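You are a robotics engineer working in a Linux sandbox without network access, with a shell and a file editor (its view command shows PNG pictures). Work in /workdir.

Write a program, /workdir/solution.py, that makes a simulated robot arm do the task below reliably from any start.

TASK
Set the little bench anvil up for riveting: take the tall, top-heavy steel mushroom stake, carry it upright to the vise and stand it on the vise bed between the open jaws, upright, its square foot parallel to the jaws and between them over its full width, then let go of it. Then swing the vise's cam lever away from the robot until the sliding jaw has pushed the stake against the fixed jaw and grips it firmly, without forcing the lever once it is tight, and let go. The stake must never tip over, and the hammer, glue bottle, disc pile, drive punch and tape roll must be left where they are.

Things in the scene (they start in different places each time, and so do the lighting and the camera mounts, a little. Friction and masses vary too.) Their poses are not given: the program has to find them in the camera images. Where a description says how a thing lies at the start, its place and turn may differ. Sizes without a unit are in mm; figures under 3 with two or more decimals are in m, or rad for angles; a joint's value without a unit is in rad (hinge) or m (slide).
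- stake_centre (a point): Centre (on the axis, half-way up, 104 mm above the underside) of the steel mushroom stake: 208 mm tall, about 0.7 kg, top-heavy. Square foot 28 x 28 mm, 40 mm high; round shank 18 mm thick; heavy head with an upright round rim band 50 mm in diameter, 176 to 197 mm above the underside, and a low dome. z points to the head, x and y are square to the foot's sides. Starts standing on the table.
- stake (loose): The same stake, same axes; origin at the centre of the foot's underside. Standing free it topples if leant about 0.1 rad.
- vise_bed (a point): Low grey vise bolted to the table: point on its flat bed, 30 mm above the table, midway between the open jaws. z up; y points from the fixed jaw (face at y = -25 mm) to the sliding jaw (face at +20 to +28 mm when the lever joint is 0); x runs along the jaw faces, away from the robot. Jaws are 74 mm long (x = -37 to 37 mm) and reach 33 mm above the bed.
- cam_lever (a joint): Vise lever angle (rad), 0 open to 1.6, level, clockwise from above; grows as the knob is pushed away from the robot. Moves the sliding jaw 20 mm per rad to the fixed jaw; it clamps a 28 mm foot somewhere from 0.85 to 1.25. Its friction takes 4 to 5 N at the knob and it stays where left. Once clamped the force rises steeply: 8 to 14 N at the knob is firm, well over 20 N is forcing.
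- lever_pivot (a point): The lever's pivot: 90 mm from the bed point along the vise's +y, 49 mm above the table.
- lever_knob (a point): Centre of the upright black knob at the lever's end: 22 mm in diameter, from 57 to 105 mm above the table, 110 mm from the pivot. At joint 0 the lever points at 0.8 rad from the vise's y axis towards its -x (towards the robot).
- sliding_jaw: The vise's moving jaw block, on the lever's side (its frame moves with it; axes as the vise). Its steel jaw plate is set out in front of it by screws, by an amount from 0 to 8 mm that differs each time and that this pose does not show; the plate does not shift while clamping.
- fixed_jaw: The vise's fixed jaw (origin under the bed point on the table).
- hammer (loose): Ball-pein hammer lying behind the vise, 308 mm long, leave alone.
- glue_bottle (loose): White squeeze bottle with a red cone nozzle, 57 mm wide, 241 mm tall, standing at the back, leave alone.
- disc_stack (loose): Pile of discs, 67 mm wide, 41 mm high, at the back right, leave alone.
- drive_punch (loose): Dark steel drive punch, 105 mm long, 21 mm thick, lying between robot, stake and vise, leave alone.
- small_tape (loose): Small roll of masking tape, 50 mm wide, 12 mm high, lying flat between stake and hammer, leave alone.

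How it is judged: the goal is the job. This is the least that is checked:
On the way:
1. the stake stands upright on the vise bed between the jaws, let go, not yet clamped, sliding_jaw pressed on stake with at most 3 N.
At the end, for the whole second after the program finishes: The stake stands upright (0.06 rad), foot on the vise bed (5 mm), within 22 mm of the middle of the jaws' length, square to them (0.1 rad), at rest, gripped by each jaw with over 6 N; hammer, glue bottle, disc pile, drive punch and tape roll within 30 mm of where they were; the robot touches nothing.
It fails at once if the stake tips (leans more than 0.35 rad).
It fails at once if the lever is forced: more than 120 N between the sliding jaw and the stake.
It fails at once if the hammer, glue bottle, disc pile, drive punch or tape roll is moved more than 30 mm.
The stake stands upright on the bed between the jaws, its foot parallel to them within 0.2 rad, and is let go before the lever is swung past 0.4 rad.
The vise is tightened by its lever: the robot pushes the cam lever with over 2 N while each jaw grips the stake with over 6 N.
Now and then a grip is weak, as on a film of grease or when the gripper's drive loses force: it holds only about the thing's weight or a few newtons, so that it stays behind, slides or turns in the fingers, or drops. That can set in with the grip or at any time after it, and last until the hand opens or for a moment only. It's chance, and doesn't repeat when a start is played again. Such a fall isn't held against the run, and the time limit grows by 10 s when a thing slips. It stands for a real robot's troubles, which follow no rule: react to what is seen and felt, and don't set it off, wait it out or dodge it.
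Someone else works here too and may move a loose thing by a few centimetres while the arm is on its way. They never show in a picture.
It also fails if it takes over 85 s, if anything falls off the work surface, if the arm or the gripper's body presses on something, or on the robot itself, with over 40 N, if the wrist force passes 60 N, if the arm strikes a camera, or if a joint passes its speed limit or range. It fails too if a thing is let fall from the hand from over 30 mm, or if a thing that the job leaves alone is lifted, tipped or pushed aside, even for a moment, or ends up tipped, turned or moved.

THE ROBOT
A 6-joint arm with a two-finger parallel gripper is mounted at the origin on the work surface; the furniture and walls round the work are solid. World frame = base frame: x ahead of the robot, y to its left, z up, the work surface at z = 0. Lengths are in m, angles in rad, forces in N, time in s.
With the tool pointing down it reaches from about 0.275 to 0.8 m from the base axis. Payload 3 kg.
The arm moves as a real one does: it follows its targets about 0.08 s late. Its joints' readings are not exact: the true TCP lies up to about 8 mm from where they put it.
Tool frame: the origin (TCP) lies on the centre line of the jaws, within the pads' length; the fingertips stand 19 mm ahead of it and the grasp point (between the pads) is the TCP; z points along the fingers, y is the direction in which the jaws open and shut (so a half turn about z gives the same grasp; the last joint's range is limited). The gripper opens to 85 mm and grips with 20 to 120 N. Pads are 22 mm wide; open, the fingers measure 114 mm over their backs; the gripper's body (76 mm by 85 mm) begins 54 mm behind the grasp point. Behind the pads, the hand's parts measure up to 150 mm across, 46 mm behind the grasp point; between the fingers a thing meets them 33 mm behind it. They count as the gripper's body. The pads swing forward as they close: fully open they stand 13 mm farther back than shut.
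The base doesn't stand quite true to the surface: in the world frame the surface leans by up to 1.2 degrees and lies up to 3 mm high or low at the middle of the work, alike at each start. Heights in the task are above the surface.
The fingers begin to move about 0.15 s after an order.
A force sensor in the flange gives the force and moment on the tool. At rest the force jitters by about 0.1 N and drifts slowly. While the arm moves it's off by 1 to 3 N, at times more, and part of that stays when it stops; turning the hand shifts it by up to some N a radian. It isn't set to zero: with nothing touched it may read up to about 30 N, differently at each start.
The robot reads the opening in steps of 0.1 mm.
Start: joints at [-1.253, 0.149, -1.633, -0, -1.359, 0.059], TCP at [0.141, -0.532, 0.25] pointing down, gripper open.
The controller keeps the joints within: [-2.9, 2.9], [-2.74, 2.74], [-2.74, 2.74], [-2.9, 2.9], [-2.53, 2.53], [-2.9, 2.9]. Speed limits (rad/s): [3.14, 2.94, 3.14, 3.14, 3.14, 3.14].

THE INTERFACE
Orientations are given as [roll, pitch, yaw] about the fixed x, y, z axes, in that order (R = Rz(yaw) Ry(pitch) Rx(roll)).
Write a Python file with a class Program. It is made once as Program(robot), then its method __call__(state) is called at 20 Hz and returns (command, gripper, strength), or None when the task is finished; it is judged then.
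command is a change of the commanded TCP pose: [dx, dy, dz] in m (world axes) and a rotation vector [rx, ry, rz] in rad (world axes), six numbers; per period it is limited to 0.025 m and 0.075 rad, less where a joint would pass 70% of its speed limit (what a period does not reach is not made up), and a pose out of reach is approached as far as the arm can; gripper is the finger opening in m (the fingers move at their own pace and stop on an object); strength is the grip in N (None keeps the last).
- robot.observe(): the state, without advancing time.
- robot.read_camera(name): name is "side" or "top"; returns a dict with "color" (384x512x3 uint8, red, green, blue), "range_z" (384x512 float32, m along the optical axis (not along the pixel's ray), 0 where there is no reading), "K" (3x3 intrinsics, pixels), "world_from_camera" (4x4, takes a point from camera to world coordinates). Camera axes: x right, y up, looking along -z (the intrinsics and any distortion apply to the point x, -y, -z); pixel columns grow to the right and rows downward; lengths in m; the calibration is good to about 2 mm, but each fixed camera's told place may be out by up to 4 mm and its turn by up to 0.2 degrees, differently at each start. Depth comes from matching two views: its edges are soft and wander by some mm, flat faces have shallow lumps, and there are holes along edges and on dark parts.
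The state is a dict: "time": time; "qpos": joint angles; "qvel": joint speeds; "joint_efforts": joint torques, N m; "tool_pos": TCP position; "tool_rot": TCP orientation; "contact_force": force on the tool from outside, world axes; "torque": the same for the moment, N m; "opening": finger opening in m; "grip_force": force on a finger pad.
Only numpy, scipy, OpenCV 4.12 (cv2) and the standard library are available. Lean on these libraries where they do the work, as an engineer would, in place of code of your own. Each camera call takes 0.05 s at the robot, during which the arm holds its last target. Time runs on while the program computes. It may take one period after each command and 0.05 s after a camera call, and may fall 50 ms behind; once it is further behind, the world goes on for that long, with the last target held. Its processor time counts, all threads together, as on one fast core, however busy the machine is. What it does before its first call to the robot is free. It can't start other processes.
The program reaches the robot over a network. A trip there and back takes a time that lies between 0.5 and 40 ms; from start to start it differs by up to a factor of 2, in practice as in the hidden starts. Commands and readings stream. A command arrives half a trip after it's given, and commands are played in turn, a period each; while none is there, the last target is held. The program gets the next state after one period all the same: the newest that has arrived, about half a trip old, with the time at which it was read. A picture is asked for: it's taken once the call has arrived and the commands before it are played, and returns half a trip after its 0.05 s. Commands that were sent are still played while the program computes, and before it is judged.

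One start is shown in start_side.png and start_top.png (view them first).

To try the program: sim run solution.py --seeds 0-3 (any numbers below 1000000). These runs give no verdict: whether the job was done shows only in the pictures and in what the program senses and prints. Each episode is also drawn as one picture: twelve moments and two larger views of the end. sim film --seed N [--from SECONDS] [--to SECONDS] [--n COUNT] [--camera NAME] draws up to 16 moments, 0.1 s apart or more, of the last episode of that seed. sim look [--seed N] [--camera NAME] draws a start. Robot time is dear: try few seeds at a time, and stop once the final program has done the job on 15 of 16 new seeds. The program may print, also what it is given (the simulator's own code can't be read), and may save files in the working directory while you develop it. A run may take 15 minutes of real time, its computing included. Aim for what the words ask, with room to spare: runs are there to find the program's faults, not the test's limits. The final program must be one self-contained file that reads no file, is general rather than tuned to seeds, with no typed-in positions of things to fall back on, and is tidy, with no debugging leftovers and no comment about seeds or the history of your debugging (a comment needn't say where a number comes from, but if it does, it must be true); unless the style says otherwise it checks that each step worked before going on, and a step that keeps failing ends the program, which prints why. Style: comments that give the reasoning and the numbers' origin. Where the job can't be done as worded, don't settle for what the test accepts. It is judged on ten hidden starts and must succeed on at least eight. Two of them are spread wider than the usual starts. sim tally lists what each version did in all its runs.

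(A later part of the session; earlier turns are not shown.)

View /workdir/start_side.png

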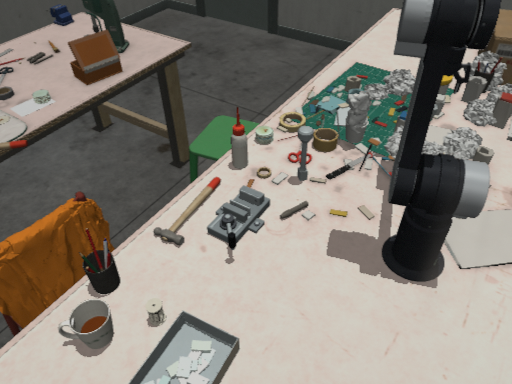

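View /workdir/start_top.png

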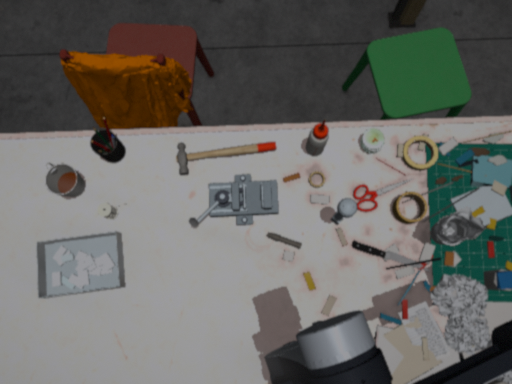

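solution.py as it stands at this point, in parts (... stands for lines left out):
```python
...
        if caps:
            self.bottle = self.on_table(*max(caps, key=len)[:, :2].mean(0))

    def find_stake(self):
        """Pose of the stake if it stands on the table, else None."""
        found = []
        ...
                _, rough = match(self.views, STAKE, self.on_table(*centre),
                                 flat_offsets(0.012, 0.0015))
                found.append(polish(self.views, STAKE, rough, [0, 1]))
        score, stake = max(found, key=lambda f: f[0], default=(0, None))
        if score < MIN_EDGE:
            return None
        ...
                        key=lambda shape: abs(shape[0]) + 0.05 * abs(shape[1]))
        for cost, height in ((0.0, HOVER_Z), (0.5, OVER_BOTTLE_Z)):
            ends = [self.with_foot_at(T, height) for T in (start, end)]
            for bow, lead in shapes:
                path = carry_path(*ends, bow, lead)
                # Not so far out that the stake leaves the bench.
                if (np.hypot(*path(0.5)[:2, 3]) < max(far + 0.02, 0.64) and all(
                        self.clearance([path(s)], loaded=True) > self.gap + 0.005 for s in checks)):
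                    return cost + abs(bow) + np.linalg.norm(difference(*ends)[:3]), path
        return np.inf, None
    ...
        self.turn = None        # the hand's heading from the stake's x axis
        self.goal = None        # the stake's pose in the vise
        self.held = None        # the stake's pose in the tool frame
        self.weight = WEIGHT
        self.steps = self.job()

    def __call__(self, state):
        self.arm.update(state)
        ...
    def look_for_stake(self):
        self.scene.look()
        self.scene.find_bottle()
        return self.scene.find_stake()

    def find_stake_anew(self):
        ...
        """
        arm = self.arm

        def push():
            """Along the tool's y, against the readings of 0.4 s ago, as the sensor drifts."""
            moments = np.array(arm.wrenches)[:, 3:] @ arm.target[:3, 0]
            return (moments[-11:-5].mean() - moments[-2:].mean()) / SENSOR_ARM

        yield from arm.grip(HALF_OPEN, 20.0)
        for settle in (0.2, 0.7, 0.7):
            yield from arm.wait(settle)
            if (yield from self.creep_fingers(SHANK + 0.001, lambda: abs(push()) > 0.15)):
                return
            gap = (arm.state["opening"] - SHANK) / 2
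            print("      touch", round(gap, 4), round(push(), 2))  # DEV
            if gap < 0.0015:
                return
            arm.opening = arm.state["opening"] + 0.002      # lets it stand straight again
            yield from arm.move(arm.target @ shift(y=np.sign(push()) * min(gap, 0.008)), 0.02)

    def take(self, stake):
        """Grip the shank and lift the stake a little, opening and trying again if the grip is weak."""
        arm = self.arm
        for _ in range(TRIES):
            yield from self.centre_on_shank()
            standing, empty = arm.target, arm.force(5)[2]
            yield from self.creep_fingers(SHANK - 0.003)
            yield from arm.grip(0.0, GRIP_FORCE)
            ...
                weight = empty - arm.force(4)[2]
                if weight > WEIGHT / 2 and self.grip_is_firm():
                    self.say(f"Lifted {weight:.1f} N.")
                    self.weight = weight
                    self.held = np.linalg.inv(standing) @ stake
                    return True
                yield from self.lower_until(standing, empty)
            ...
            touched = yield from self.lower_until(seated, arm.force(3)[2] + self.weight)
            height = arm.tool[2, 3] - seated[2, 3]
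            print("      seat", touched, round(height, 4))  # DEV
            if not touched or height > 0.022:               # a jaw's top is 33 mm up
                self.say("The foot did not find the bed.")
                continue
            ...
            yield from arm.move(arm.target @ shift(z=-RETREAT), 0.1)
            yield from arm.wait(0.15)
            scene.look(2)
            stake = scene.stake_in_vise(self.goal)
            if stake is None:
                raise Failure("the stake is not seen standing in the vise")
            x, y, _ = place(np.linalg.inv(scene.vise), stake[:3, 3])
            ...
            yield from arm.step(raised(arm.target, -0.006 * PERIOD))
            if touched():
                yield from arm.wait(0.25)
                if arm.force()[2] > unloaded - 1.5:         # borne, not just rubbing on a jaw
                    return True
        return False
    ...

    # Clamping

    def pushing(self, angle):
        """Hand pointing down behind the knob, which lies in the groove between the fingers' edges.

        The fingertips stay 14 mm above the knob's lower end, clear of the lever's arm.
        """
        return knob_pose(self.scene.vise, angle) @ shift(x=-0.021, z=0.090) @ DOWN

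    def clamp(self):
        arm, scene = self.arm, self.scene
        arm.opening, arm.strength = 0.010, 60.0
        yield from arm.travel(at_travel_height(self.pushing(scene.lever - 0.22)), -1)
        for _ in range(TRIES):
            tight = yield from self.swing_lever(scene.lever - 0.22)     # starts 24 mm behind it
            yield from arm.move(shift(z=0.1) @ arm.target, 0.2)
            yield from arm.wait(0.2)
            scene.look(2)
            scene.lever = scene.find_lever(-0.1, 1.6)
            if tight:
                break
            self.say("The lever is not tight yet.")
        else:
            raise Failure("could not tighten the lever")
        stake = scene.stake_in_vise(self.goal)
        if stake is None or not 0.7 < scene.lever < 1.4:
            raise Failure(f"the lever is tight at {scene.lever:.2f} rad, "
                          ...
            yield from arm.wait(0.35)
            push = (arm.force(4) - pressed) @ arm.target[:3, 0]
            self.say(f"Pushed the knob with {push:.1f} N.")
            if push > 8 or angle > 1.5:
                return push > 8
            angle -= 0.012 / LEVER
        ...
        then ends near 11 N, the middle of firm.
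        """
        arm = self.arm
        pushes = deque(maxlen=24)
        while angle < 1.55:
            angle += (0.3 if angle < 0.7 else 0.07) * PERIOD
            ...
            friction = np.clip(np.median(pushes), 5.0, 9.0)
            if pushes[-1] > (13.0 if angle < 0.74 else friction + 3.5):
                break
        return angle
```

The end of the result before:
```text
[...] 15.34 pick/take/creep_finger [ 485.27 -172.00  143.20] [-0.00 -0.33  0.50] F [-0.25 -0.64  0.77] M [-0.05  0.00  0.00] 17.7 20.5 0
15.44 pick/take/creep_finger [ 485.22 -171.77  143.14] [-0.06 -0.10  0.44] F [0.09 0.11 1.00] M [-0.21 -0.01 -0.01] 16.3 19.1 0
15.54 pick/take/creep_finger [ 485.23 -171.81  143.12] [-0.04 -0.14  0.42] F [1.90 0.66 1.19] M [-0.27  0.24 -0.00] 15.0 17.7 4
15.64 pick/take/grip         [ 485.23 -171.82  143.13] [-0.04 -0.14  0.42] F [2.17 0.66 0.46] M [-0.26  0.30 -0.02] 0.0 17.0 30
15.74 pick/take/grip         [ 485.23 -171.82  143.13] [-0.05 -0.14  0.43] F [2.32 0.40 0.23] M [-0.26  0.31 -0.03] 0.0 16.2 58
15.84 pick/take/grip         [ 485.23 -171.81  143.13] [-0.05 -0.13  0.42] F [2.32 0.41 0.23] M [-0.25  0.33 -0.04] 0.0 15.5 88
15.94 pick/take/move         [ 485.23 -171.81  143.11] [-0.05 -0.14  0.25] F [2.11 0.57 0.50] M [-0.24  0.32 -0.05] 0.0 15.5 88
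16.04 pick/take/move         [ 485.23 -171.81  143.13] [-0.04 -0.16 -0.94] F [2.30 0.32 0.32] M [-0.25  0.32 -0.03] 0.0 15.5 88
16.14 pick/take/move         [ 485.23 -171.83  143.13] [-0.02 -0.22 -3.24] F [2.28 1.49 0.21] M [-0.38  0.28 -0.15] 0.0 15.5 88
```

```bash
cd /workdir; python3 - <<'E'
s=open('solution.py').read()
def rep(a,b,new):
    global s
    i=s.index(a);j=s.index(b,i);s=s[:i]+new+s[j:]
def sub(a,b):
    global s
    assert a in s,a
    s=s.replace(a,b)
rep('''
        def push():
            """Along''',"    def take(",'''        yield from arm.grip(HALF_OPEN, 20.0)
        for settle in (0.3, 0.7, 0.7):
            yield from arm.wait(settle)
            zero = arm.wrench(5)[3:]

            def push():
                return (zero - arm.wrench()[3:]) @ arm.target[:3, 0] / SENSOR_ARM

            if (yield from self.creep_fingers(SHANK + 0.001, lambda: abs(push()) > 0.18)):
                return
            gap = (arm.state["opening"] - SHANK) / 2 + 0.001    # it gives 1 mm before it is felt
            print("      touch", round(gap, 4), round(push(), 2))  # DEV
            if gap < 0.0025:
                return
            arm.opening = arm.state["opening"] + 0.002          # lets it stand straight again
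            yield from arm.move(arm.target @ shift(y=np.sign(push()) * min(gap, 0.008)), 0.02)

''')
sub("self.weight = weight\n","self.weight = np.clip(weight, 5.0, 8.0)     # the reading may be 2 N out\n")
sub("arm.force()[2] > unloaded - 1.5:         # borne","arm.force()[2] > unloaded - 0.3 * self.weight:   # borne")
sub("height > 0.022:","height > 0.020:")
rep("    def find_stake(self)","        score, stake = max(found",'''    def find_stake(self, last=None):
        """Pose of the stake if it stands on the table, else None.

        Every head-sized patch of the right height is tried, and so are the surroundings
        of its last place, where the hand may hide the head from above.
        """
        searches = [] if last is None else [(last, flat_offsets(0.048, 0.002))]
        for blob in self.blobs(~self.top.red(), 0.175, 0.225):
            centre, radius = cv2.minEnclosingCircle(blob[:, :2].astype(np.float32))
            if 0.016 < radius < 0.036:                      # the head's is 0.025
                searches.append((self.on_table(*centre), flat_offsets(0.012, 0.0015)))
        found = [polish(self.views, STAKE, match(self.views, STAKE, *search)[1], [0, 1])
                 for search in searches]
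''')
sub("return self.scene.find_stake()","return self.scene.find_stake(self.scene.stake)")
sub('''            for bow, lead in shapes:
''','''            # It may come no nearer to things than its ends do, up to a generous 35 mm.
            room = max(min(self.clearance(ends, loaded=True), 0.038), self.gap) - 0.003
            for bow, lead in shapes:
''')
sub("loaded=True) > self.gap + 0.005 for s","loaded=True) > room for s")
rep("    def pushing(self, angle)","        stake = scene.stake_in_vise(self.goal)\n        if stake is None or not",'''    def pushing(self, angle):
        """Hand pointing down behind the knob, which lies in the groove between the fingers' edges.

        The fingertips stay 14 mm above the knob's lower end, clear of the lever's arm.
        """
        return knob_pose(self.scene.vise, angle) @ shift(-0.021, self.outward, 0.090) @ DOWN

    def clamp(self):
        arm, scene = self.arm, self.scene
        arm.opening, arm.strength = 0.010, 60.0
        yield from arm.travel(at_travel_height(self.pushing(scene.lever - RUN_UP)), -1)
        for self.outward in (0.0, 0.01, -0.01):
            tight = yield from self.swing_lever(scene.lever - RUN_UP)
            yield from arm.move(shift(z=0.1) @ arm.target, 0.2)
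            yield from arm.wait(0.2)
            scene.look(2)
            scene.lever = scene.find_lever(-0.1, 1.6)
            if tight:
                break
            self.say("The lever is not tight yet.")
        else:
            raise Failure("could not tighten the lever")
''')
sub("        self.weight = WEIGHT\n","        self.weight = WEIGHT\n        self.outward = 0.0      # the hand's shift along the lever, tried if it misses the knob\n")
sub("TRIES = 3\n","RUN_UP = 0.22           # of the lever: the hand comes down 24 mm behind the knob\nTRIES = 3\n")
sub("if push > 8 or angle > 1.5:","if not 2 < push < 8 or angle > 1.5:             # firm, or the knob was missed")
sub('''                break
        return angle''','''                break
            if angle > start + 0.65 and np.median(pushes) < 1.5:     # it should have met it by now
                break
        return angle''')
sub("pushes = deque(maxlen=24)","start, pushes = angle, deque(maxlen=24)")
open('solution.py','w').write(s)
E
OMP_NUM_THREADS=1 python3 mc2.py; cat solution.py | sed -n 1,470p
```

```bash
cd /workdir; sed -n '470,$p' solution.py | head -c 29000
```

```text
68 v[0.491 0.134] 0.12 s[ 0.618 -0.228] 0.16 b[ 0.579 -0.136] nopick
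78 v[0.491 0.227] 0.01 s[ 0.596 -0.196] 0.89 b[ 0.576 -0.103] nopick
189 v[0.507 0.018] -0.03 s[ 0.593 -0.261] 0.04 b[ 0.538 -0.183] nopick
218 v[0.625 0.141] 0.24 s[ 0.542 -0.255] 0.41 b[ 0.542 -0.164] nopick
[[0.311 0.25  0.253 0.291]
 [0.311 0.261 0.264 0.302]]
236 min z noshow 0.0 high 26.0 t 0.92616573904661 2.812528424
"""Stand the mushroom stake in the vise and clamp it with the cam lever.

The stake is heavy and top-heavy, so it is taken with a level hand on the shank
just under the head: that is about at its centre of mass, and the top camera
keeps the head in view.  The cameras find things (roughly by depth, finely by
their outlines in colour); the force sensor centres the fingers, finds the bed
and tells when the lever is tight.

Poses are 4x4 matrices in the world frame.  Units are m, rad, N and s.
"""
from collections import deque
from copy import copy

import cv2
import numpy as np
from scipy import ndimage, optimize
from scipy.spatial import cKDTree
from scipy.spatial.transform import Rotation

PERIOD = 0.05
QUARTER = np.pi / 2


class Failure(Exception):
    """A step went wrong in a way that ends the job."""


# ------------------------------------------------------------------ geometry

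def pose(position=(0, 0, 0), rotvec=(0, 0, 0)):
    T = np.eye(4)
    T[:3, :3] = Rotation.from_rotvec(rotvec).as_matrix()
    T[:3, 3] = position
    return T


def shift(x=0.0, y=0.0, z=0.0):
    return pose((x, y, z))


def spin(angle):
    return pose(rotvec=(0, 0, angle))


def place(T, points):
    return points @ T[:3, :3].T + T[:3, 3]


def difference(a, b):
    """Translation and rotation vector (world axes) that take pose a to pose b."""
    turn = Rotation.from_matrix(b[:3, :3] @ a[:3, :3].T).as_rotvec()
    return np.r_[b[:3, 3] - a[:3, 3], turn]


def displaced(T, change):
    moved = pose(T[:3, 3] + change[:3], change[3:])
    moved[:3, :3] = moved[:3, :3] @ T[:3, :3]
    return moved


def yaw_of(T):
    return np.arctan2(T[1, 0], T[0, 0])


def lean(a, b):
    """Angle between the z axes of two poses."""
    return np.arccos(np.clip(a[:3, 2] @ b[:3, 2], -1, 1))


def wrap(angle, period=2 * np.pi):
    return (angle + period / 2) % period - period / 2


def grid(*axes):
    return np.stack(np.meshgrid(*axes, indexing="ij"), -1).reshape(-1, len(axes))


# ------------------------------------------------------- shapes (given in mm)

def box(half_x, y0, y1, z0, z1):
    return grid((-half_x, half_x), (y0, y1), (z0, z1)) / 1000


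def turned(*profile):
    """Rings of points round the z axis, one for each (radius, height)."""
    a = np.linspace(0, 2 * np.pi, 24, endpoint=False)
    return np.vstack([np.c_[r * np.cos(a), r * np.sin(a), np.full(a.size, z)]
                      for r, z in profile]) / 1000


# A shape is a list of convex parts.  Sizes are the task's; the stake's bevel, collar,
# flare and dome, the vise's base, lugs and jaw blocks and the bottle's shoulder were
# measured in the camera pictures, where the stake looks 0.4 mm slimmer all round.
STAKE = [np.vstack([box(13.6, -12.6, 12.6, 1, 38), box(12.6, -13.6, 13.6, 1, 38),
                    box(12.6, -12.6, 12.6, 0, 39)]),
         turned((13, 39), (8.6, 50)),
         turned((8.6, 40), (8.6, 160)),
         turned((8.6, 156), (24.6, 176), (24.6, 197), (20, 202), (12, 206), (0, 207.6))]
VISE = [box(50, -72.5, 132.5, 0, 30), box(77, 4.5, 55, 0, 10),      # origin on the table
        box(37, -52, -25, 30, 63), box(37, 42, 63, 30, 63)]
KNOB = [turned((11, 57), (11, 105))]
BOTTLE = [turned(*[(29, z) for z in range(0, 166, 15)], (20, 180), (8, 200), (6, 220),
                 (4, 241))]
BED = 0.030
SHANK = 0.018
LEVER = 0.110


def knob_pose(vise, angle):
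    """On the table under the knob: y along the lever, x the way that tightens."""
    return vise @ shift(y=0.090) @ spin(0.8 - angle) @ shift(y=LEVER)


# ---------------------------------------------------------------- perception

MIN_EDGE = 3.5      # edge strength is 1.4 on a plain background and about 6 on a true outline


class View:
    """One camera's picture, averaged over a few shots."""

    def __init__(self, shots, correction):
        self.K = shots[0]["K"]
        self.axes = shots[0]["world_from_camera"][:3, :3]
        self.eye = shots[0]["world_from_camera"][:3, 3] + correction
        color = np.mean([s["color"] for s in shots], 0, dtype=np.float32)
        self.color = cv2.GaussianBlur(color, (0, 0), 0.6)
        ranges = np.array([s["range_z"] for s in shots])
        self.depth = ranges.sum(0) / np.maximum((ranges > 0).sum(0), 1)
        self.depth[self.depth == 0] = np.nan
        self.lowest = -np.inf

    def only_above(self, z):
        """The same picture, with outlines used only above a height."""
        view = copy(self)
        view.lowest = z
        return view

    def cloud(self):
        v, u = np.indices(self.depth.shape)
        rays = np.dstack([(u - self.K[0, 2]) / self.K[0, 0],
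                          (self.K[1, 2] - v) / self.K[1, 1], -np.ones(u.shape)])
        return self.eye + (rays * self.depth[..., None]) @ self.axes.T

    def project(self, points):
        q = (points - self.eye) @ self.axes
        return np.stack([self.K[0, 2] - self.K[0, 0] * q[..., 0] / q[..., 2],
                         self.K[1, 2] + self.K[1, 1] * q[..., 1] / q[..., 2]], -1)

    def red(self):
        return self.color[..., 0] > 1.8 * self.color[..., 1:].max(-1)

    def covered_by(self, shape, T, margin):
        mask = np.zeros(self.depth.shape, np.uint8)
        for part in shape:
            hull = cv2.convexHull(self.project(place(T, part)).round().astype(np.int32))
            cv2.fillConvexPoly(mask, hull, 1)
        return ndimage.binary_dilation(mask, iterations=margin)

    def hidden(self, points):
        """Which points lie behind something, such as the arm, that reads well nearer."""
        seen = ndimage.map_coordinates(self.depth, self.project(points).T[::-1], order=0,
                                       mode="nearest")
        return seen < (self.eye - points) @ self.axes[:, 2] - 0.06

    def shown(self, part, T):
        """Share of a part's outline that nothing hides."""
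        return 1 - self.hidden(place(T, part)).mean()

    def outline(self, shape, T, parts=None):
        """Visible points of the shape's silhouette (its own frame), and their image normals."""
        pixels = [self.project(place(T, part)).astype(np.float32) for part in shape]
        hulls = [cv2.convexHull(p, returnPoints=False).ravel() for p in pixels]
        points, normals = [], []
        for k in parts or range(len(shape)):
            ring = np.r_[hulls[k], hulls[k][0]]
            sides = np.diff(pixels[k][ring], axis=0)
            run = np.r_[0, np.cumsum(np.linalg.norm(sides, axis=1))]
            at = np.arange(0.25, run[-1], 0.7)
            p = np.column_stack([np.interp(at, run, c) for c in shape[k][ring].T])
            side = sides[np.searchsorted(run, at) - 1]
            uv = self.project(place(T, p))
            keep = place(T, p)[:, 2] > self.lowest
            for j in set(range(len(shape))) - {k}:
                other = pixels[j][hulls[j]]
                keep &= [cv2.pointPolygonTest(other, tuple(x), True) < -0.5 for x in uv]
            keep &= ~self.hidden(place(T, p))
            points.append(p[keep])
            normals.append((side[:, ::-1] * (1, -1) / np.linalg.norm(side, axis=1)[:, None])[keep])
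        return np.vstack(points), np.vstack(normals)

    def edge_strength(self, points, normals):
        """Colour step across the outline at each point; points may hold many trial poses.

        The square root makes a faint edge all round count for more than a strong
        one in part, such as that of a shadow.
        """
        if not len(normals):
            return np.zeros(points.shape[:-1])
        uv = self.project(points).reshape(-1, len(normals), 2)
        outer, inner = (cv2.remap(self.color, (uv + d * normals).astype(np.float32), None,
                                  cv2.INTER_LINEAR) for d in (0.7, -0.7))
        return np.sqrt(np.linalg.norm(outer - inner, axis=-1) + 2).reshape(points.shape[:-1])


def scores(views, shape, T, offsets, parts=None):
    """Mean edge strength of a shape's outline for each translation (in its own axes)."""
    strengths = []
    for view in views:
        points, normals = view.outline(shape, T, parts)
        strengths.append(view.edge_strength(place(T, points + offsets[:, None]), normals))
    strengths = np.hstack(strengths)
    return strengths.sum(1) / max(strengths.shape[1], 1)


def match(views, shape, T, offsets, parts=None):
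    """Score and pose of the best of the given translations."""
    score = scores(views, shape, T, offsets, parts)
    return score.max(), T @ pose(offsets[score.argmax()])


def polish(views, shape, T, free, penalty=lambda T: 0.0):
    """Fit a shape's outline over the free ones of x, y, z, rx, ry, rz (0..5, its own axes)."""
    outlines = [view.outline(shape, T) for view in views]
    scale = np.array([0.002] * 3 + [0.015] * 3)[free]      # each under a pixel at the outline

    def trial(x):
        change = np.zeros(6)
        change[free] = x * scale
        return T @ pose(change[:3], change[3:])

    def cost(x):
        U = trial(x)
        strengths = np.hstack([view.edge_strength(place(U, points), normals)
                               for view, (points, normals) in zip(views, outlines)])
        return penalty(U) - strengths.sum() / max(strengths.size, 1)

    simplex = np.vstack([np.zeros(len(free)), np.eye(len(free))])
    best = optimize.minimize(cost, simplex[0], method="Nelder-Mead",
                             options=dict(initial_simplex=simplex, xatol=0.05, fatol=0.002))
    return -best.fun, trial(best.x)


def flat_offsets(reach, step):
    steps = np.arange(-reach, reach + step / 2, step)
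    return grid(steps, steps, [0.0])


FOOT_TURNS = np.linspace(-QUARTER / 2, QUARTER / 2, 32, endpoint=False)


def foot_fit(view, stake):
    """How well the square foot's outline fits at each of FOOT_TURNS; zeros if it is hidden.

    The foot is only ten pixels wide, so it may slide by half a pixel to find its fit.
    """
    if view.shown(STAKE[0], stake) < 0.7:
        return np.zeros(len(FOOT_TURNS))
    slack = flat_offsets(0.0015, 0.00075)
    fit = np.array([match([view], STAKE, stake @ spin(a), slack, [0])[0] for a in FOOT_TURNS])
    return ndimage.gaussian_filter1d(fit / fit.mean() - 1, 1.5, mode="wrap")


def best_turn(fit):
    if not fit.any():
        return 0.0
    k = fit.argmax()
    a, b, c = fit.take([k - 1, k, k + 1], mode="wrap")      # the top of a parabola through these
    return FOOT_TURNS[k] + (FOOT_TURNS[1] - FOOT_TURNS[0]) * (a - c) / (2 * (a - 2 * b + c))


def before_robot(points):
    """Which points lie over the part of the bench where the arm can work."""
    radius = np.hypot(points[..., 0], points[..., 1])
    return (radius > 0.27) & (radius < 0.9) & (points[..., 0] > 0)


def near_table(cloud):
    return before_robot(cloud) & (abs(cloud[..., 1]) < 0.35) & (abs(cloud[..., 2]) < 0.03)


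def fit_table(cloud):
    """Table plane z = a x + b y + c as one camera sees it."""
    p = cloud[near_table(cloud)]
    terms = np.c_[p[:, :2], np.ones(len(p))]
    on_table = np.ones(len(p), bool)
    for _ in range(5):
        plane = np.linalg.lstsq(terms[on_table], p[on_table, 2], rcond=None)[0]
        on_table = abs(p[:, 2] - terms @ plane) < 0.007     # the depth's lumps stay within this
    return plane


class Scene:
    """What the cameras tell: table, vise, lever, stake, bottle and other obstacles."""

    def __init__(self, robot):
        self.robot = robot
        self.correction = {"top": np.zeros(3), "side": np.zeros(3)}
        self.bottle = None
        self.look(3)
        self.top_plane = fit_table(self.top.cloud())
        self.plane = (self.top_plane + fit_table(self.side.cloud())) / 2
        self.find_vise()
        self.lever = self.find_lever(-0.1, 0.4)
        self.find_bottle()
        self.stake = self.find_stake()
        if self.stake is None:
            raise Failure("no upright stake in sight")
        self.map_clutter()
        # Where the side camera sees bare, lit table: nearly as bright as most of it is.
        self.first_side = self.side
        grey, cloud = self.side.color.mean(-1), self.side.cloud()
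        self.bare = grey > 0.8 * np.median(grey[near_table(cloud)])

    def look(self, shots=1):
        self.top, self.side = self.views = [
            View([self.robot.read_camera(name) for _ in range(shots)], self.correction[name])
            for name in ("top", "side")]

    def on_table(self, x, y, yaw=0.0):
        """Pose on the table with z square to it."""
        a, b, c = self.plane
        return pose((x, y, a * x + b * y + c), (b, -a, 0)) @ spin(yaw)

    def relief(self):
        """The top camera's points, with z as the height above the table."""
        cloud = self.top.cloud() - self.correction["top"]
        cloud[..., 2] -= cloud[..., :2] @ self.top_plane[:2] + self.top_plane[2]
        return cloud + self.correction["top"]

    def find_vise(self):
        """Match a height template, then the outline; then make both cameras agree on it."""
        cell, half = 0.004, 36
        cloud = self.relief()
        p = cloud[before_robot(cloud) & (cloud[..., 2] > -0.03)]
        corner = p[:, :2].min(0) - half * cell
        index = tuple(((p[:, :2] - corner) / cell).round().astype(int).T)
        total, count = np.zeros((2, index[0].max() + half, index[1].max() + half), np.float32)
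        np.add.at(total, index, np.clip(p[:, 2], 0, 0.08))
        np.add.at(count, index, 1)
        heights = (ndimage.gaussian_filter(total, 1)
                   / np.maximum(ndimage.gaussian_filter(count, 1), 1e-3))
        found = []
        for yaw in np.arange(-1.0, 1.01, 0.05):             # its x runs away from the robot
            template = np.zeros((2 * half + 1,) * 2, np.float32)
            for part in sorted(VISE, key=lambda part: part[:, 2].max()):
                hull = cv2.convexHull((16 * (place(spin(yaw), part)[:, 1::-1] / cell + half))
                                      .astype(np.int32))
                cv2.fillConvexPoly(template, hull, part[:, 2].max(), shift=4)
            near = ndimage.binary_dilation(template, iterations=4).astype(np.float32)
            template = ndimage.gaussian_filter(template, 1.5)
            fit = cv2.matchTemplate(heights, template, cv2.TM_SQDIFF, mask=near)
            misfit, _, (column, row), _ = cv2.minMaxLoc(fit / (template ** 2).sum())
            found.append((misfit, *(corner + (np.array([row, column]) + half) * cell), yaw))
        misfit, *rough = min(found)
        if misfit > 0.4:                                    # a bare table gives 1
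            raise Failure("the vise is not in sight")

        def refine(view, start, reach, turns):
            tries = [match([view], VISE, start @ spin(a), flat_offsets(reach, 0.0015))
                     for a in turns]
            return polish([view], VISE, max(tries, key=lambda t: t[0])[1], [0, 1, 5])[1]

        by_top = refine(self.top, self.on_table(*rough), 0.009, np.arange(-0.08, 0.081, 0.02))
        by_side = refine(self.side, by_top, 0.021, [0.0])
        # The side camera's errors are stretched by its slanting view, so it gets less weight.
        self.vise = displaced(by_top, 0.3 * difference(by_top, by_side))
        for name, view, seen in (("top", self.top, by_top), ("side", self.side, by_side)):
            self.correction[name] = self.vise[:3, 3] - seen[:3, 3]
            view.eye = view.eye + self.correction[name]

    def find_lever(self, low, high):
        slack = flat_offsets(0.001, 0.001)
        return max(np.arange(low, high, 0.015),
                   key=lambda a: match(self.views, KNOB, knob_pose(self.vise, a), slack)[0])

    def blobs(self, wanted, low, high):
        """Points of each patch of wanted pixels that lies between two heights."""
        cloud = self.relief()
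        mask = wanted & before_robot(cloud) & (cloud[..., 2] > low) & (cloud[..., 2] < high)
        labels, count = ndimage.label(mask)
        sizes = np.bincount(labels.ravel())
        return [cloud[labels == k] for k in range(1, count + 1) if sizes[k] >= 25]

    def find_bottle(self):
        """By its red cap.  While that is hidden the last known place is kept."""
        caps = self.blobs(self.top.red(), 0.135, 0.24)
        if caps:
            self.bottle = self.on_table(*max(caps, key=len)[:, :2].mean(0))

    def find_stake(self, last=None):
        """Pose of the stake if it stands on the table, else None.

        Every head-sized patch of the right height is tried, and so are the surroundings
        of its last place, where the hand may hide the head from above.
        """
        searches = [] if last is None else [(last, flat_offsets(0.048, 0.002))]
        for blob in self.blobs(~self.top.red(), 0.175, 0.225):
            centre, radius = cv2.minEnclosingCircle(blob[:, :2].astype(np.float32))
            if 0.016 < radius < 0.036:                      # the head's is 0.025
                searches.append((self.on_table(*centre), flat_offsets(0.012, 0.0015)))
        found = [polish(self.views, STAKE, match(self.views, STAKE, *search)[1], [0, 1])
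                 for search in searches]
        score, stake = max(found, key=lambda f: f[0], default=(0, None))
        if score < MIN_EDGE:
            return None
        # Shadows touch the foot here, so this turn may be 0.2 rad out; it is measured again in hand.
        turn = best_turn(0.5 * foot_fit(self.top, stake) + foot_fit(self.side, stake))
        return polish(self.views, STAKE, stake @ spin(turn), [0, 1])[1]

    def stake_in_hand(self, expected):
        """Pose of the held stake, which may have slid down; None if it is not there.

        A lean towards the side camera is seen only to about 0.03 rad, so a lean is
        believed only if it fits the outline clearly better than the expected pose.
        """
        views = [self.top.only_above(expected[2, 3] + 0.165), self.side]    # the hand hides the rest
        steps = np.arange(-0.0105, 0.011, 0.0015)
        offsets = grid(steps, steps, np.arange(-0.024, 0.011, 0.0015))
        fits = scores(views, STAKE, expected, offsets)
        # The fit is flat for some 4 mm along the side camera's ray, so the good fits are
        # averaged, favouring those within 4 mm (the arm's usual error) of the expected
        # place but leaving a slide down possible.
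        near = np.exp(-0.5 * (offsets / 0.004) ** 2)
        prior = near[:, 0] * near[:, 1] * (near[:, 2] + 0.05 * (offsets[:, 2] < 0))
        score = fits.max()
        stake = expected @ pose(np.average(offsets, 0, prior * np.exp((fits - score) / 0.08)))
        if self.side.shown(STAKE[0], stake) > 0.7:
            # Leaning it about the pads finds the rough lean; a small one is the likelier.
            tries = [match(views, STAKE, stake @ shift(z=0.15) @ pose(rotvec=r) @ shift(z=-0.15),
                           flat_offsets(0.003, 0.0015))
                     for r in grid(*[np.arange(-0.12, 0.121, 0.03)] * 2, [0.0])]
            rough = max(tries, key=lambda t: t[0] - 50 * lean(t[1], expected) ** 2)[1]
            better, leaning = polish(views, STAKE, rough, [0, 1, 2, 3, 4],
                                     lambda T: 50 * lean(T, expected) ** 2)
            print("      near", round(score, 2), round(better, 2), difference(stake, leaning)[3:5].round(3))  # DEV
            if better > 1.03 * score:
                score, stake = better, leaning
        return stake if score > MIN_EDGE else None

    def stake_in_vise(self, expected):
        """Pose of the stake if it stands upright on the bed, else None.  The jaws hide its foot."""
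        views = [view.only_above(expected[2, 3] + 0.06) for view in self.views]
        rough = match(views, STAKE, expected, flat_offsets(0.024, 0.0015))[1]
        score, stake = polish(views, STAKE, rough, [0, 1])
        print("      invise", round(score, 2))  # DEV
        return stake if score > MIN_EDGE else None

    def backdrop(self, stake):
        """Share of bare table behind the foot, seen from the side, were the stake held there."""
        view = self.first_side
        patch = view.covered_by([turned((26, -8), (26, 45))], stake, 1)
        return self.bare[patch].sum() / max(patch.sum(), 1) * view.shown(STAKE[0], stake)

    def map_clutter(self):
        """Columns of points under all that stands up, except the arm, stake and bottle."""
        cloud = self.relief()
        height = np.nan_to_num(cloud[..., 2])
        skip = ndimage.binary_dilation(height > 0.3, iterations=5)
        skip |= self.top.covered_by(STAKE, self.stake, 5)
        if self.bottle is not None:
            skip |= self.top.covered_by(BOTTLE, self.bottle, 5)
        solid = ndimage.binary_opening((height > 0.02) & ~skip) & before_robot(cloud)
        tops = np.unique((cloud[solid] / 0.005).round(), axis=0) * 0.005
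        points = np.vstack([tops - (0, 0, drop) for drop in np.arange(0, 0.3, 0.015)])
        points = points[points[:, 2] > 0.015]
        points[:, 2] += points[:, :2] @ self.plane[:2] + self.plane[2]
        # The black knob gives little depth, so it is put in from its model.
        self.clutter = np.vstack([points, place(knob_pose(self.vise, self.lever), KNOB[0])])
```

```text

    def obstacles(self):
        bottle = [] if self.bottle is None else [place(self.bottle, BOTTLE[0])]
        return cKDTree(np.vstack([self.clutter] + bottle))


# ---------------------------------------------------------------- kinematics

# Link sizes fitted to the robot's own joint and TCP readings.
SHOULDER_Z, SHOULDER_Y, UPPER_ARM, FOREARM, WRIST_Y, HAND = (
    0.283, 0.0181, 0.3768, 0.5043, -0.0504, 0.2996)

# Tool axes in a frame whose z is up and whose x is the heading.
LEVEL = pose(rotvec=(0, -QUARTER, 0)) @ pose(rotvec=(np.pi, 0, 0))      # z ahead, x up
DOWN = pose(rotvec=(np.pi, 0, 0))                                       # z down, x ahead


def forward(q):
    """Poses of the forearm's end, the wrist and the tool."""
    forearm = (spin(q[0]) @ pose((0, SHOULDER_Y, SHOULDER_Z), (0, q[1], 0))
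               @ pose((0, 0, UPPER_ARM), (0, -q[2], 0)) @ pose((0, 0, FOREARM), (0, 0, q[3])))
    wrist = forearm @ pose((0, WRIST_Y, 0), (0, -q[4], 0))
    return forearm, wrist, wrist @ pose((0, 0, HAND), (0, 0, q[5] + np.pi))


def inverse(tool, bend):
    """Elbow-up joints for a tool pose, with joint 5 of sign `bend`; None if there are none.

    The wrist's sideways offset turns with joint 4, so its direction is iterated.
    """
    ahead = tool[:3, 2]
    wrist = tool[:3, 3] - HAND * ahead
    axis5 = np.array([-wrist[1], wrist[0], 0]) / np.hypot(*wrist[:2])
    for _ in range(40):
        x, y, z = wrist - WRIST_Y * axis5 - (0, 0, SHOULDER_Z)
        out = np.sqrt(max(x * x + y * y - SHOULDER_Y ** 2, 1e-6))
        cos3 = (out * out + z * z - UPPER_ARM ** 2 - FOREARM ** 2) / (2 * UPPER_ARM * FOREARM)
        if abs(cos3) > 1:
            return None
        q1 = np.arctan2(y, x) - np.arctan2(SHOULDER_Y, out)
        q3 = -np.arccos(cos3)
        q2 = np.arctan2(out, z) + np.arctan2(FOREARM * np.sin(q3), UPPER_ARM + FOREARM * cos3)
        forearm = Rotation.from_euler("ZY", [q1, q2 - q3]).as_matrix()
        previous, axis5 = axis5, bend * np.cross(ahead, forearm[:, 2])
        axis5 /= np.linalg.norm(axis5)
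        if np.linalg.norm(axis5 - previous) < 1e-4:
            q4, q5, q6 = Rotation.from_matrix(forearm.T @ tool[:3, :3]).as_euler("ZYZ")
            if bend > 0:
                return np.array([q1, q2, q3, wrap(q4 + np.pi), q5, q6])
            return np.array([q1, q2, q3, q4, -q5, wrap(q6 + np.pi)])
    return None


# ------------------------------------------------------------------ planning

GRIP_Z = 0.137      # pads' upper edges 8 mm (the arm's error) under the head's flare
STANDOFF = 0.08     # from here the fingers go forward round the shank
RETREAT = 0.06      # takes the fingertips out from under the head, with 25 mm to spare
TRAVEL_Z = 0.35     # TCP height at which the hand clears the bottle and the clamped stake
HOVER_Z = 0.12      # foot's height over the table in the carry; the jaws reach 0.063
OVER_BOTTLE_Z = 0.29
MAX_SWING = 3.0     # the most that the hand turns in the carry

# Balls (x, y, z, radius) that enclose the open hand, the wrist with the forearm,
# and the stake, each in its own frame.
HAND_BALLS = np.array([(0, y, z, r) for side in (-1, 1) for y, z, r in
                       ((side * 0.045, -0.005, 0.018), (side * 0.05, -0.046, 0.027))]
                      + [(0, 0, z, 0.045) for z in np.arange(-0.08, -0.31, -0.03)])
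ARM_BALLS = np.array([(0, y, 0, 0.04) for y in (-0.08, -0.04, 0, 0.02)]
                     + [(0, 0, z, 0.05) for z in np.arange(-0.06, -0.4, -0.05)])
STAKE_BALLS = np.array([(0, 0, z, 0.025) for z in np.arange(0.02, 0.2, 0.027)])


def balls_at(T, balls):
    return np.c_[place(T, balls[:, :3]), balls[:, 3]]


def grip_pose(stake, turn):
    """Level hand on the shank, heading `turn` from the stake's x axis."""
    return stake @ spin(turn) @ shift(z=GRIP_Z) @ LEVEL


def raised(tool, height):
    """A level hand's pose moved up by `height`, square to the table."""
    return tool @ shift(x=height)


def at_travel_height(tool):
    return shift(z=TRAVEL_Z - tool[2, 3]) @ tool


def carry_path(start, end, bow, lead):
    """Path between two level poses, bowed away from the base by `bow` half-way.

    The hand does its turning early for a `lead` of 1 and late for -1.
    """
    change = difference(start, end)
    middle = np.r_[start[:2, 3] + end[:2, 3], 0]
    outward = middle / np.linalg.norm(middle)

    def path(s):
        return displaced(start, np.r_[s * change[:3] + bow * np.sin(np.pi * s) * outward,
                                      (s + lead * s * (1 - s)) * change[3:]])
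    return path


class Planner:
    """Chooses the level hand's headings at the stake and at the vise, and the way between."""

    def __init__(self, scene, strict=True):
        """Plans are made with strict margins, so that later corrections fit in the looser ones."""
        self.scene = scene
        self.obstacles = scene.obstacles()
        self.gap = 0.022 if strict else 0.012       # to other things; the arm errs by up to 0.008
        self.fold = 2.62 if strict else 2.69        # of joint 3: the forearm clears the shoulder
        self.bend = 0.35 if strict else 0.2         # of joint 5, which is singular at zero
        self.inner = 0.24 if strict else 0.21       # from the base's axis to the wrist

    def arm_balls(self, tool):
        """Balls round the arm in this pose, or None if it is cramped or near a singularity."""
        q = inverse(tool, +1)
        if q is None or not (-self.fold < q[2] < -0.5 and abs(q[3]) < 2.5 and self.bend < q[4] < 2.3):
            return None
        forearm, wrist, _ = forward(q)
        if min(np.hypot(*forearm[:2, 3]), np.hypot(*wrist[:2, 3])) < self.inner:
            return None
        return np.vstack([balls_at(tool, HAND_BALLS), balls_at(forearm, ARM_BALLS)])

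    def clearance(self, tools, loaded=False):
        least = np.inf
        for tool in tools:
            balls = self.arm_balls(tool)
            if balls is None:
                return -np.inf
            if loaded:
                stake = tool @ np.linalg.inv(grip_pose(np.eye(4), 0))
                balls = np.vstack([balls, balls_at(stake, STAKE_BALLS)])
            gaps = self.obstacles.query(balls[:, :3], distance_upper_bound=0.12)[0]
            least = min(least, (gaps - balls[:, 3]).min())
        return least

    def grip_cost(self, stake, turn, back):
        """Cost of a heading: closeness to things, and hiding the foot from the side camera."""
        grip = grip_pose(stake, turn)
        if grip[:2, 2] @ grip[:2, 3] < -0.2:                # pointing back at the robot
            return np.inf
        outside = grip @ shift(z=-back)
        clearance = self.clearance([outside, grip, raised(outside, 0.06), raised(grip, 0.1),
                                    at_travel_height(outside)])
        if clearance < self.gap:
            return np.inf
        return 60 * max(0.045 - clearance, 0) + 40 * np.clip(0.03 - self.sight_gap(grip), 0, 0.04)

    def sight_gap(self, tool):
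        """How far the arm stays from the side camera's line of sight to the held stake's foot."""
        balls = self.arm_balls(tool)
        foot = raised(tool, 0.03 - GRIP_Z)[:3, 3]
        sight = (self.scene.side.eye - foot) / np.linalg.norm(self.scene.side.eye - foot)
        return (np.linalg.norm(np.cross(balls[:, :3] - foot, sight), axis=1) - balls[:, 3]).min()

    def with_foot_at(self, tool, height):
        table = self.scene.on_table(*tool[:2, 3])[2, 3]
        return raised(tool, table + height + GRIP_Z - tool[2, 3])

    def carry(self, start, end):
        """Cost and path of a free carry between two level poses: low if possible, and short."""
        far = max(np.hypot(*T[:2, 3]) for T in (start, end))
        checks = sorted(np.linspace(0, 1, 17), key=lambda s: abs(s - 0.5))  # likeliest blocked first
        shapes = sorted(grid(np.arange(-0.15, 0.16, 0.03), (0, -0.8, 0.8)),
                        key=lambda shape: abs(shape[0]) + 0.05 * abs(shape[1]))
        for cost, height in ((0.0, HOVER_Z), (0.5, OVER_BOTTLE_Z)):
            ends = [self.with_foot_at(T, height) for T in (start, end)]
            # It may come no nearer to things than its ends do, up to a generous 35 mm.
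            room = max(min(self.clearance(ends, loaded=True), 0.038), self.gap) - 0.003
            for bow, lead in shapes:
                path = carry_path(*ends, bow, lead)
                # Not so far out that the stake leaves the bench.
                if (np.hypot(*path(0.5)[:2, 3]) < max(far + 0.02, 0.64) and all(
                        self.clearance([path(s)], loaded=True) > room for s in checks)):
                    return cost + abs(bow) + np.linalg.norm(difference(*ends)[:3]), path
        return np.inf, None

    def heading(self, stake, goal):
        """The hand's heading from the stake's x axis and the goal turned by quarters to suit, or None."""
        turns = np.linspace(0, 2 * np.pi, 72, endpoint=False)
        pick = [self.grip_cost(stake, turn, STANDOFF) for turn in turns]
        put = np.array([self.grip_cost(goal, turn, RETREAT) for turn in turns])
        # The foot's turn may prove 10 degrees out, so the headings next to it count too.
        put += 0.5 * ndimage.maximum_filter1d(np.minimum(put, 8.0), 5, mode="wrap")
        options = []
        for i, k in np.ndindex(len(turns), 4):
            end = goal @ spin(k * QUARTER)
            swing = abs(wrap(yaw_of(end) - yaw_of(stake)))
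            cost = pick[i] + put[(i + k * len(turns) // 4) % len(turns)] + 0.4 * swing
            if np.isfinite(cost) and swing < MAX_SWING:
                options.append((cost, turns[i], end))
        least, best = np.inf, None
        for cost, turn, end in sorted(options, key=lambda option: option[0])[:20]:
            if cost < least:
                cost += self.carry(grip_pose(stake, turn), grip_pose(end, turn))[0]
                if cost < least:
                    least, best = cost, (turn, end)
        return best

    def showing(self, start, end):
        """Path to a spot where the foot shows against bare table, and three poses to show it in.

        Views 0.3 rad apart cancel each other's errors.  None if there is no such spot.
        """
        a, b = start[:2, 3], end[:2, 3]
        steps = np.arange(-0.21, 0.211, 0.03)
        spots = []
        for xy in (a + b) / 2 + grid(steps, steps):
            if np.linalg.norm(xy) < 0.4:                    # too near the base for a level hand
                continue
            spot = self.scene.on_table(*xy) @ shift(z=HOVER_Z)
            way = np.linalg.norm(xy - a) + np.linalg.norm(xy - b)
            spots.append((6 * (1 - self.scene.backdrop(spot)) + way, spot))
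        headings = np.arange(-0.45, 1.9, 0.15)

        def swing(run):
            return sum(np.linalg.norm(difference(*pair)[3:])
                       for pair in ((start, run[0]), (run[-1], end)))

        options = []
        for cost, spot in sorted(spots, key=lambda s: s[0])[:100]:
            tools = [grip_pose(spot, heading) for heading in headings]
            free = [self.clearance([T], loaded=True) > 0.025 and self.sight_gap(T) > 0.025
                    for T in tools]
            runs = [tools[k:k + 5:2][::order] for k in range(len(tools) - 4) for order in (1, -1)
                    if all(free[k:k + 5])]
            if runs:
                run = min(runs, key=swing)
                (there, path), (onward, _) = self.carry(start, run[0]), self.carry(run[-1], end)
                if np.isfinite(there + onward):
                    options.append((cost + there + onward + 0.4 * swing(run), path, run))
            if len(options) == 5:
                break
        return min(options, key=lambda option: option[0])[1:] if options else None

    def route(self, stake, turn, goal):
        """For the held stake: the goal turned by the best number of quarters, and the path there.

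        If the hand has no room at any quarter, the foot may go in up to 0.1 rad askew,
        half of what is allowed; the jaws square it as they close.
        """
        for askew in (0.0, 0.05, -0.05, 0.1, -0.1):
            options = []
            for end in (goal @ spin(k * QUARTER + askew) for k in range(4)):
                swing = abs(wrap(yaw_of(end) - yaw_of(stake)))
                cost = self.grip_cost(end, turn, RETREAT) + 0.4 * swing
                if np.isfinite(cost) and swing < MAX_SWING:
                    extra, path = self.carry(grip_pose(stake, turn), grip_pose(end, turn))
                    if path:
                        options.append((cost + extra, end, path))
            if options:
                return min(options, key=lambda option: option[0])[1:]
        raise Failure("the way to the vise is blocked")


# -------------------------------------------------------------------- motion

OPEN = 0.085
STRAIGHT_OUT = (-0.3, -2.3, 0.0, 0.5, 0.0)      # joints 2 to 6: hand about level, 0.45 m up


class Arm:
    """Motions, written as generators that yield one command a period."""

    def __init__(self):
        self.state = self.target = None
        self.opening, self.strength = OPEN, 40.0
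        self.wrenches = deque(maxlen=20)

    def update(self, state):
        self.state = state
        self.wrenches.append(np.r_[state["contact_force"], state["torque"]])
        if self.target is None:
            self.target = self.tool

    @property
    def tool(self):
        return pose(self.state["tool_pos"],
                    Rotation.from_euler("xyz", self.state["tool_rot"]).as_rotvec())

    def wrench(self, samples=2):
        return np.mean(list(self.wrenches)[-samples:], 0)

    def force(self, samples=2):
        return self.wrench(samples)[:3]

    def step(self, target):
        command, self.target = difference(self.target, target), target
        yield command, self.opening, self.strength

    def wait(self, seconds):
        for _ in range(round(seconds / PERIOD)):
            yield from self.step(self.target)

    def follow(self, path, speed, stop=None, joints=None):
        """Run path(0..1) with a smooth start and end.  Returns False if stop() ended it.

        Speeds stay well under the controller's limits, as it drops what exceeds them.
        """
        samples = np.linspace(0, 1, 13)
        poses = [path(s) for s in samples]
        steps = np.array([difference(a, b) for a, b in zip(poses, poses[1:])])
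        bend = np.sign(self.state["qpos"][4])
        qs = [joints(s) if joints else inverse(T, bend) for s, T in zip(samples, poses)]
        if any(q is None for q in qs):
            raise Failure("a move leads out of the arm's reach")
        length = np.linalg.norm(steps[:, :3], axis=1).max() * len(steps)
        turn = np.linalg.norm(steps[:, 3:], axis=1).max() * len(steps)
        joint_turn = abs(np.diff(qs, axis=0)).max() * len(steps)
        # The cosine ramp peaks at pi/2 times the mean speed; the root keeps short moves gentle.
        duration = max(QUARTER * max(length / speed, turn / min(6 * speed, 1.3), joint_turn / 1.5),
                       np.sqrt(length / speed), 0.2)
        for u in np.linspace(0, np.pi, int(duration / PERIOD) + 2)[1:]:
            yield from self.step(path((1 - np.cos(u)) / 2))
            if stop and stop():
                return False
        return True

    def move(self, goal, speed, stop=None):
        start, change = self.target, difference(self.target, goal)
        return (yield from self.follow(lambda s: displaced(start, s * change), speed, stop))

    def move_joints(self, goal):
        start = inverse(self.target, np.sign(self.state["qpos"][4]))

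        def joints(s):
            return start + s * (goal - start)
        yield from self.follow(lambda s: forward(joints(s))[2], 0.45, joints=joints)
        yield from self.wait(0.3)
        error = difference(self.target, self.tool)
        if np.linalg.norm(error[:3]) > 0.004 or np.linalg.norm(error[3:]) > 0.01:
            self.target = self.tool                         # the controller dropped a part

    def travel(self, goal, bend):
        """Go through free space to a pose at travel height, bending the wrist over if need be.

        Joint 5 passes through zero, a singularity, with joint 4 at rest at zero:
        the motion then lies in the arm's plane and the controller follows it.
        """
        end = inverse(goal, bend)
        if end is None:
            raise Failure("a move leads out of the arm's reach")
        for _ in range(3):
            now = self.state["qpos"]
            if now[4] * bend < 0:
                yield from self.move_joints(np.r_[end[0] if bend > 0 else now[0], STRAIGHT_OUT])
            if bend < 0 or self.state["qpos"][4] > 0:
                yield from self.move_joints(end)
            if abs(self.state["qpos"] - end).max() < 0.05:
                return
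        raise Failure("the wrist would not bend over")

    def grip(self, opening, strength=None):
        """Order an opening and wait until the fingers have come to rest."""
        self.opening, self.strength = opening, strength or self.strength
        yield from self.wait(0.25)
        for _ in range(30):
            before = self.state["opening"]
            yield from self.wait(0.1)
            if abs(self.state["opening"] - before) < 0.0003:
                return


# ------------------------------------------------------------------- the job

GRIP_FORCE = 90.0
FINGER_CREEP = 0.016    # m/s of opening: each finger goes 2 mm in the time it takes to stop it
SENSOR_ARM = 0.175      # from the force sensor to the pads: the moment read per newton there
HALF_OPEN = 0.052       # leaves 17 mm on each side of the shank for the errors
WEIGHT = 7.0
RUN_UP = 0.22           # of the lever: the hand comes down 24 mm behind the knob
TRIES = 3


class Lost(Exception):
    """The stake is no longer in the hand."""


class Program:
    def __init__(self, robot):
        self.robot = robot
        self.arm = Arm()
        self.scene = None
        self.turn = None        # the hand's heading from the stake's x axis
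        self.goal = None        # the stake's pose in the vise
        self.held = None        # the stake's pose in the tool frame
        self.weight = WEIGHT
        self.outward = 0.0      # the hand's shift along the lever, tried if it misses the knob
        self.steps = self.job()

    def __call__(self, state):
        self.arm.update(state)
        try:
            return next(self.steps, None)
        except Failure as failure:
            self.say(f"Stopped: {failure}.")
            return None

    def say(self, text):
        print(f"{self.arm.state['time']:5.1f} s  {text}")

    def job(self):
        self.scene = scene = Scene(self.robot)
        # Midway between the fixed jaw and the sliding jaw's plate at its middle setting.
        self.goal = scene.vise @ shift(y=(-0.025 + 0.024 - 0.020 * scene.lever) / 2, z=BED)
        yield from self.arm.move(at_travel_height(self.arm.target), 0.25)
        for _ in range(TRIES):
            try:
                yield from self.pick()
                yield from self.carry()
                yield from self.stand_in_vise()
                break
            except Lost:
                self.say("The stake has slipped out of the hand.")
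                yield from self.withdraw(self.arm.target @ shift(z=-RETREAT))
                self.find_stake_anew()
        else:
            raise Failure("the stake keeps slipping")
        yield from self.clamp()

    # Taking the stake

    def pick(self):
        arm, scene = self.arm, self.scene
        for _ in range(2 * TRIES):
            plan = (Planner(scene).heading(scene.stake, self.goal)
                    or Planner(scene, strict=False).heading(scene.stake, self.goal))
            if plan is None:
                raise Failure("no way to take the stake and put it in the vise without a collision")
            self.turn, self.goal = plan
            grip = grip_pose(scene.stake, self.turn)
            outside = grip @ shift(z=-STANDOFF)
            yield from arm.travel(at_travel_height(outside), +1)
            if self.as_planned():
                yield from arm.move(outside, 0.25)
                if (yield from self.reach_in(grip)) and (yield from self.take(scene.stake)):
                    return
                yield from self.withdraw(outside)
            self.find_stake_anew()
        raise Failure("could not get hold of the stake")

    def look_for_stake(self):
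        self.scene.look()
        self.scene.find_bottle()
        return self.scene.find_stake(self.scene.stake)

    def find_stake_anew(self):
        self.scene.stake = self.look_for_stake()
        if self.scene.stake is None:
            raise Failure("the stake is no longer seen standing on the table")

    def as_planned(self):
        """Look again: someone may have moved the stake, or the bottle into the hand's way."""
        stake, planned = self.look_for_stake(), self.scene.stake
        if stake is None or np.linalg.norm(stake[:2, 3] - planned[:2, 3]) > 0.005:
            self.say("The stake is not where it was.")
            return False
        grip = grip_pose(planned, self.turn)
        planner = Planner(self.scene, strict=False)
        return planner.clearance([grip @ shift(z=-STANDOFF), grip]) > planner.gap

    def reach_in(self, grip):
        for back in (STANDOFF / 2, 0.0):
            if not self.as_planned():
                return False
            yield from self.arm.move(grip @ shift(z=-back), 0.08)
        return self.as_planned()

    def creep_fingers(self, opening, stop=None):
        arm = self.arm
        steps = int(abs(opening - arm.opening) / (FINGER_CREEP * PERIOD))
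        for arm.opening in np.linspace(arm.opening, opening, steps + 2)[1:]:
            yield from arm.wait(PERIOD)
            if stop and stop():
                return False
        return True

    def centre_on_shank(self):
        """Close by feel, so that the arm's error does not push the stake over.

        Well under a newton at the shank leans it.  When one finger feels that, the hand
        moves towards that finger's side by the gap that is left.  The sensor's moment is
        used, as it shows this with a third of the force's noise.
        """
        arm = self.arm
        yield from arm.grip(HALF_OPEN, 20.0)
        for settle in (0.3, 0.7, 0.7):
            yield from arm.wait(settle)
            zero = arm.wrench(5)[3:]

            def push():
                return (zero - arm.wrench()[3:]) @ arm.target[:3, 0] / SENSOR_ARM

            if (yield from self.creep_fingers(SHANK + 0.001, lambda: abs(push()) > 0.18)):
                return
            gap = (arm.state["opening"] - SHANK) / 2 + 0.001    # it gives 1 mm before it is felt
            print("      touch", round(gap, 4), round(push(), 2))  # DEV
            if gap < 0.0025:
                return
            arm.opening = arm.state["opening"] + 0.002          # lets it stand straight again
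            yield from arm.move(arm.target @ shift(y=np.sign(push()) * min(gap, 0.008)), 0.02)

    def take(self, stake):
        """Grip the shank and lift the stake a little, opening and trying again if the grip is weak."""
        arm = self.arm
        for _ in range(TRIES):
            yield from self.centre_on_shank()
            standing, empty = arm.target, arm.force(5)[2]
            yield from self.creep_fingers(SHANK - 0.003)
            yield from arm.grip(0.0, GRIP_FORCE)
            if abs(arm.state["opening"] - SHANK) > 0.005:   # the pads give by 2.5 mm
                self.say("The fingers did not close on the shank.")
                yield from self.let_go(OPEN)
                return False
            if self.grip_is_firm():
                yield from arm.move(raised(standing, 0.025), 0.04)
                yield from arm.wait(0.3)
                weight = empty - arm.force(4)[2]
                if weight > WEIGHT / 2 and self.grip_is_firm():
                    self.say(f"Lifted {weight:.1f} N.")
                    self.weight = np.clip(weight, 5.0, 8.0)     # the reading may be 2 N out
                    self.held = np.linalg.inv(standing) @ stake
                    return True
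                yield from self.lower_until(standing, empty)
            self.say("The grip is weak; taking hold again.")
            yield from self.let_go(HALF_OPEN)
            yield from arm.move(standing, 0.04)
        return False

    def grip_is_firm(self):
        return self.arm.state["grip_force"] > GRIP_FORCE / 2

    # Carrying it and standing it in the vise

    def check_hold(self):
        """If the stake slides, its flare comes to rest on the pads; shut fingers mean it is out."""
        if self.arm.state["opening"] < SHANK / 2:
            raise Lost

    def see_held_stake(self):
        """Measure how the stake sits in the hand; True if it has slid since it was last seen."""
        arm, scene = self.arm, self.scene
        yield from arm.wait(0.25)
        scene.look(2)
        expected = arm.target @ self.held
        stake = scene.stake_in_hand(expected)
        self.check_hold()
        if stake is None:
            raise Failure("the stake is not seen in the hand")
        print("      held", difference(expected, stake)[:3].round(4), round(best_turn(foot_fit(scene.side, stake)), 3), round(arm.state["grip_force"]))  # DEV
        self.held = np.linalg.inv(arm.target) @ stake
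        slid = expected[2, 3] - stake[2, 3] > 0.006 or lean(expected, stake) > 0.01
        if slid:
            self.say("The stake has shifted in the fingers.")
        return slid

    def measure_foot(self):
        """Show the foot to the side camera from a few angles, to learn how it is turned."""
        arm, scene = self.arm, self.scene
        scene.look()
        scene.find_bottle()
        planner = Planner(scene, strict=False)
        showing = planner.showing(arm.target, grip_pose(self.goal, self.turn))
        if showing:
            path, tools = showing
            yield from arm.move(path(0), 0.15, self.check_hold)
            yield from arm.follow(path, 0.18, self.check_hold)
        else:                                               # two backdrops are the next best
            tools = [planner.with_foot_at(arm.target, z) for z in (HOVER_Z / 2, HOVER_Z)]
        fit = 0.02 * np.cos(4 * FOOT_TURNS)                 # a faint vote for the turn so far
        for tool in tools:
            yield from arm.move(tool, 0.18, self.check_hold)
            if (yield from self.see_held_stake()):
                fit *= 0.3                                  # it may have turned as well
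            fit += foot_fit(scene.side, arm.target @ self.held)
        print("      turn", round(best_turn(fit), 3))  # DEV
        self.held = self.held @ spin(best_turn(fit))
        self.turn -= best_turn(fit)

    def carry(self):
        arm, scene = self.arm, self.scene
        for _ in range(2):
            yield from self.measure_foot()
            scene.find_bottle()
            stake = arm.target @ np.linalg.inv(grip_pose(np.eye(4), self.turn))
            self.goal, path = Planner(scene, strict=False).route(stake, self.turn, self.goal)
            yield from arm.move(path(0), 0.15, self.check_hold)
            yield from arm.follow(path, 0.18, self.check_hold)
            # Over the vise the foot's turn can't be seen well, so after a slide it is shown
            # again, unless that (10 s) would leave under 35 s for the rest of the job.
            slid = yield from self.line_up(self.goal)
            if not slid or arm.state["time"] > 40:
                return

    def stand_in_vise(self):
        arm, scene = self.arm, self.scene
        for aside in (0.0, 0.006, -0.006, 0.012, -0.012):   # across the gap, should it meet a jaw
            goal = pose(aside * scene.vise[:3, 1]) @ self.goal
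            if aside:
                yield from self.line_up(goal)
            seated = goal @ np.linalg.inv(self.held)
            yield from arm.move(raised(seated, 0.052), 0.08, self.check_hold)
            yield from arm.wait(0.25)
            touched = yield from self.lower_until(seated, arm.force(3)[2] + self.weight)
            height = arm.tool[2, 3] - seated[2, 3]
            print("      seat", touched, round(height, 4))  # DEV
            if not touched or height > 0.020:               # a jaw's top is 33 mm up
                self.say("The foot did not find the bed.")
                continue
            yield from self.let_go(OPEN)
            yield from arm.move(arm.target @ shift(z=-RETREAT), 0.1)
            yield from arm.wait(0.15)
            scene.look(2)
            stake = scene.stake_in_vise(self.goal)
            if stake is None:
                raise Failure("the stake is not seen standing in the vise")
            x, y, _ = place(np.linalg.inv(scene.vise), stake[:3, 3])
            self.say(f"Standing at {x * 1000:.0f}, {y * 1000:.0f} mm from the bed's middle.")
            # The foot's mi
```

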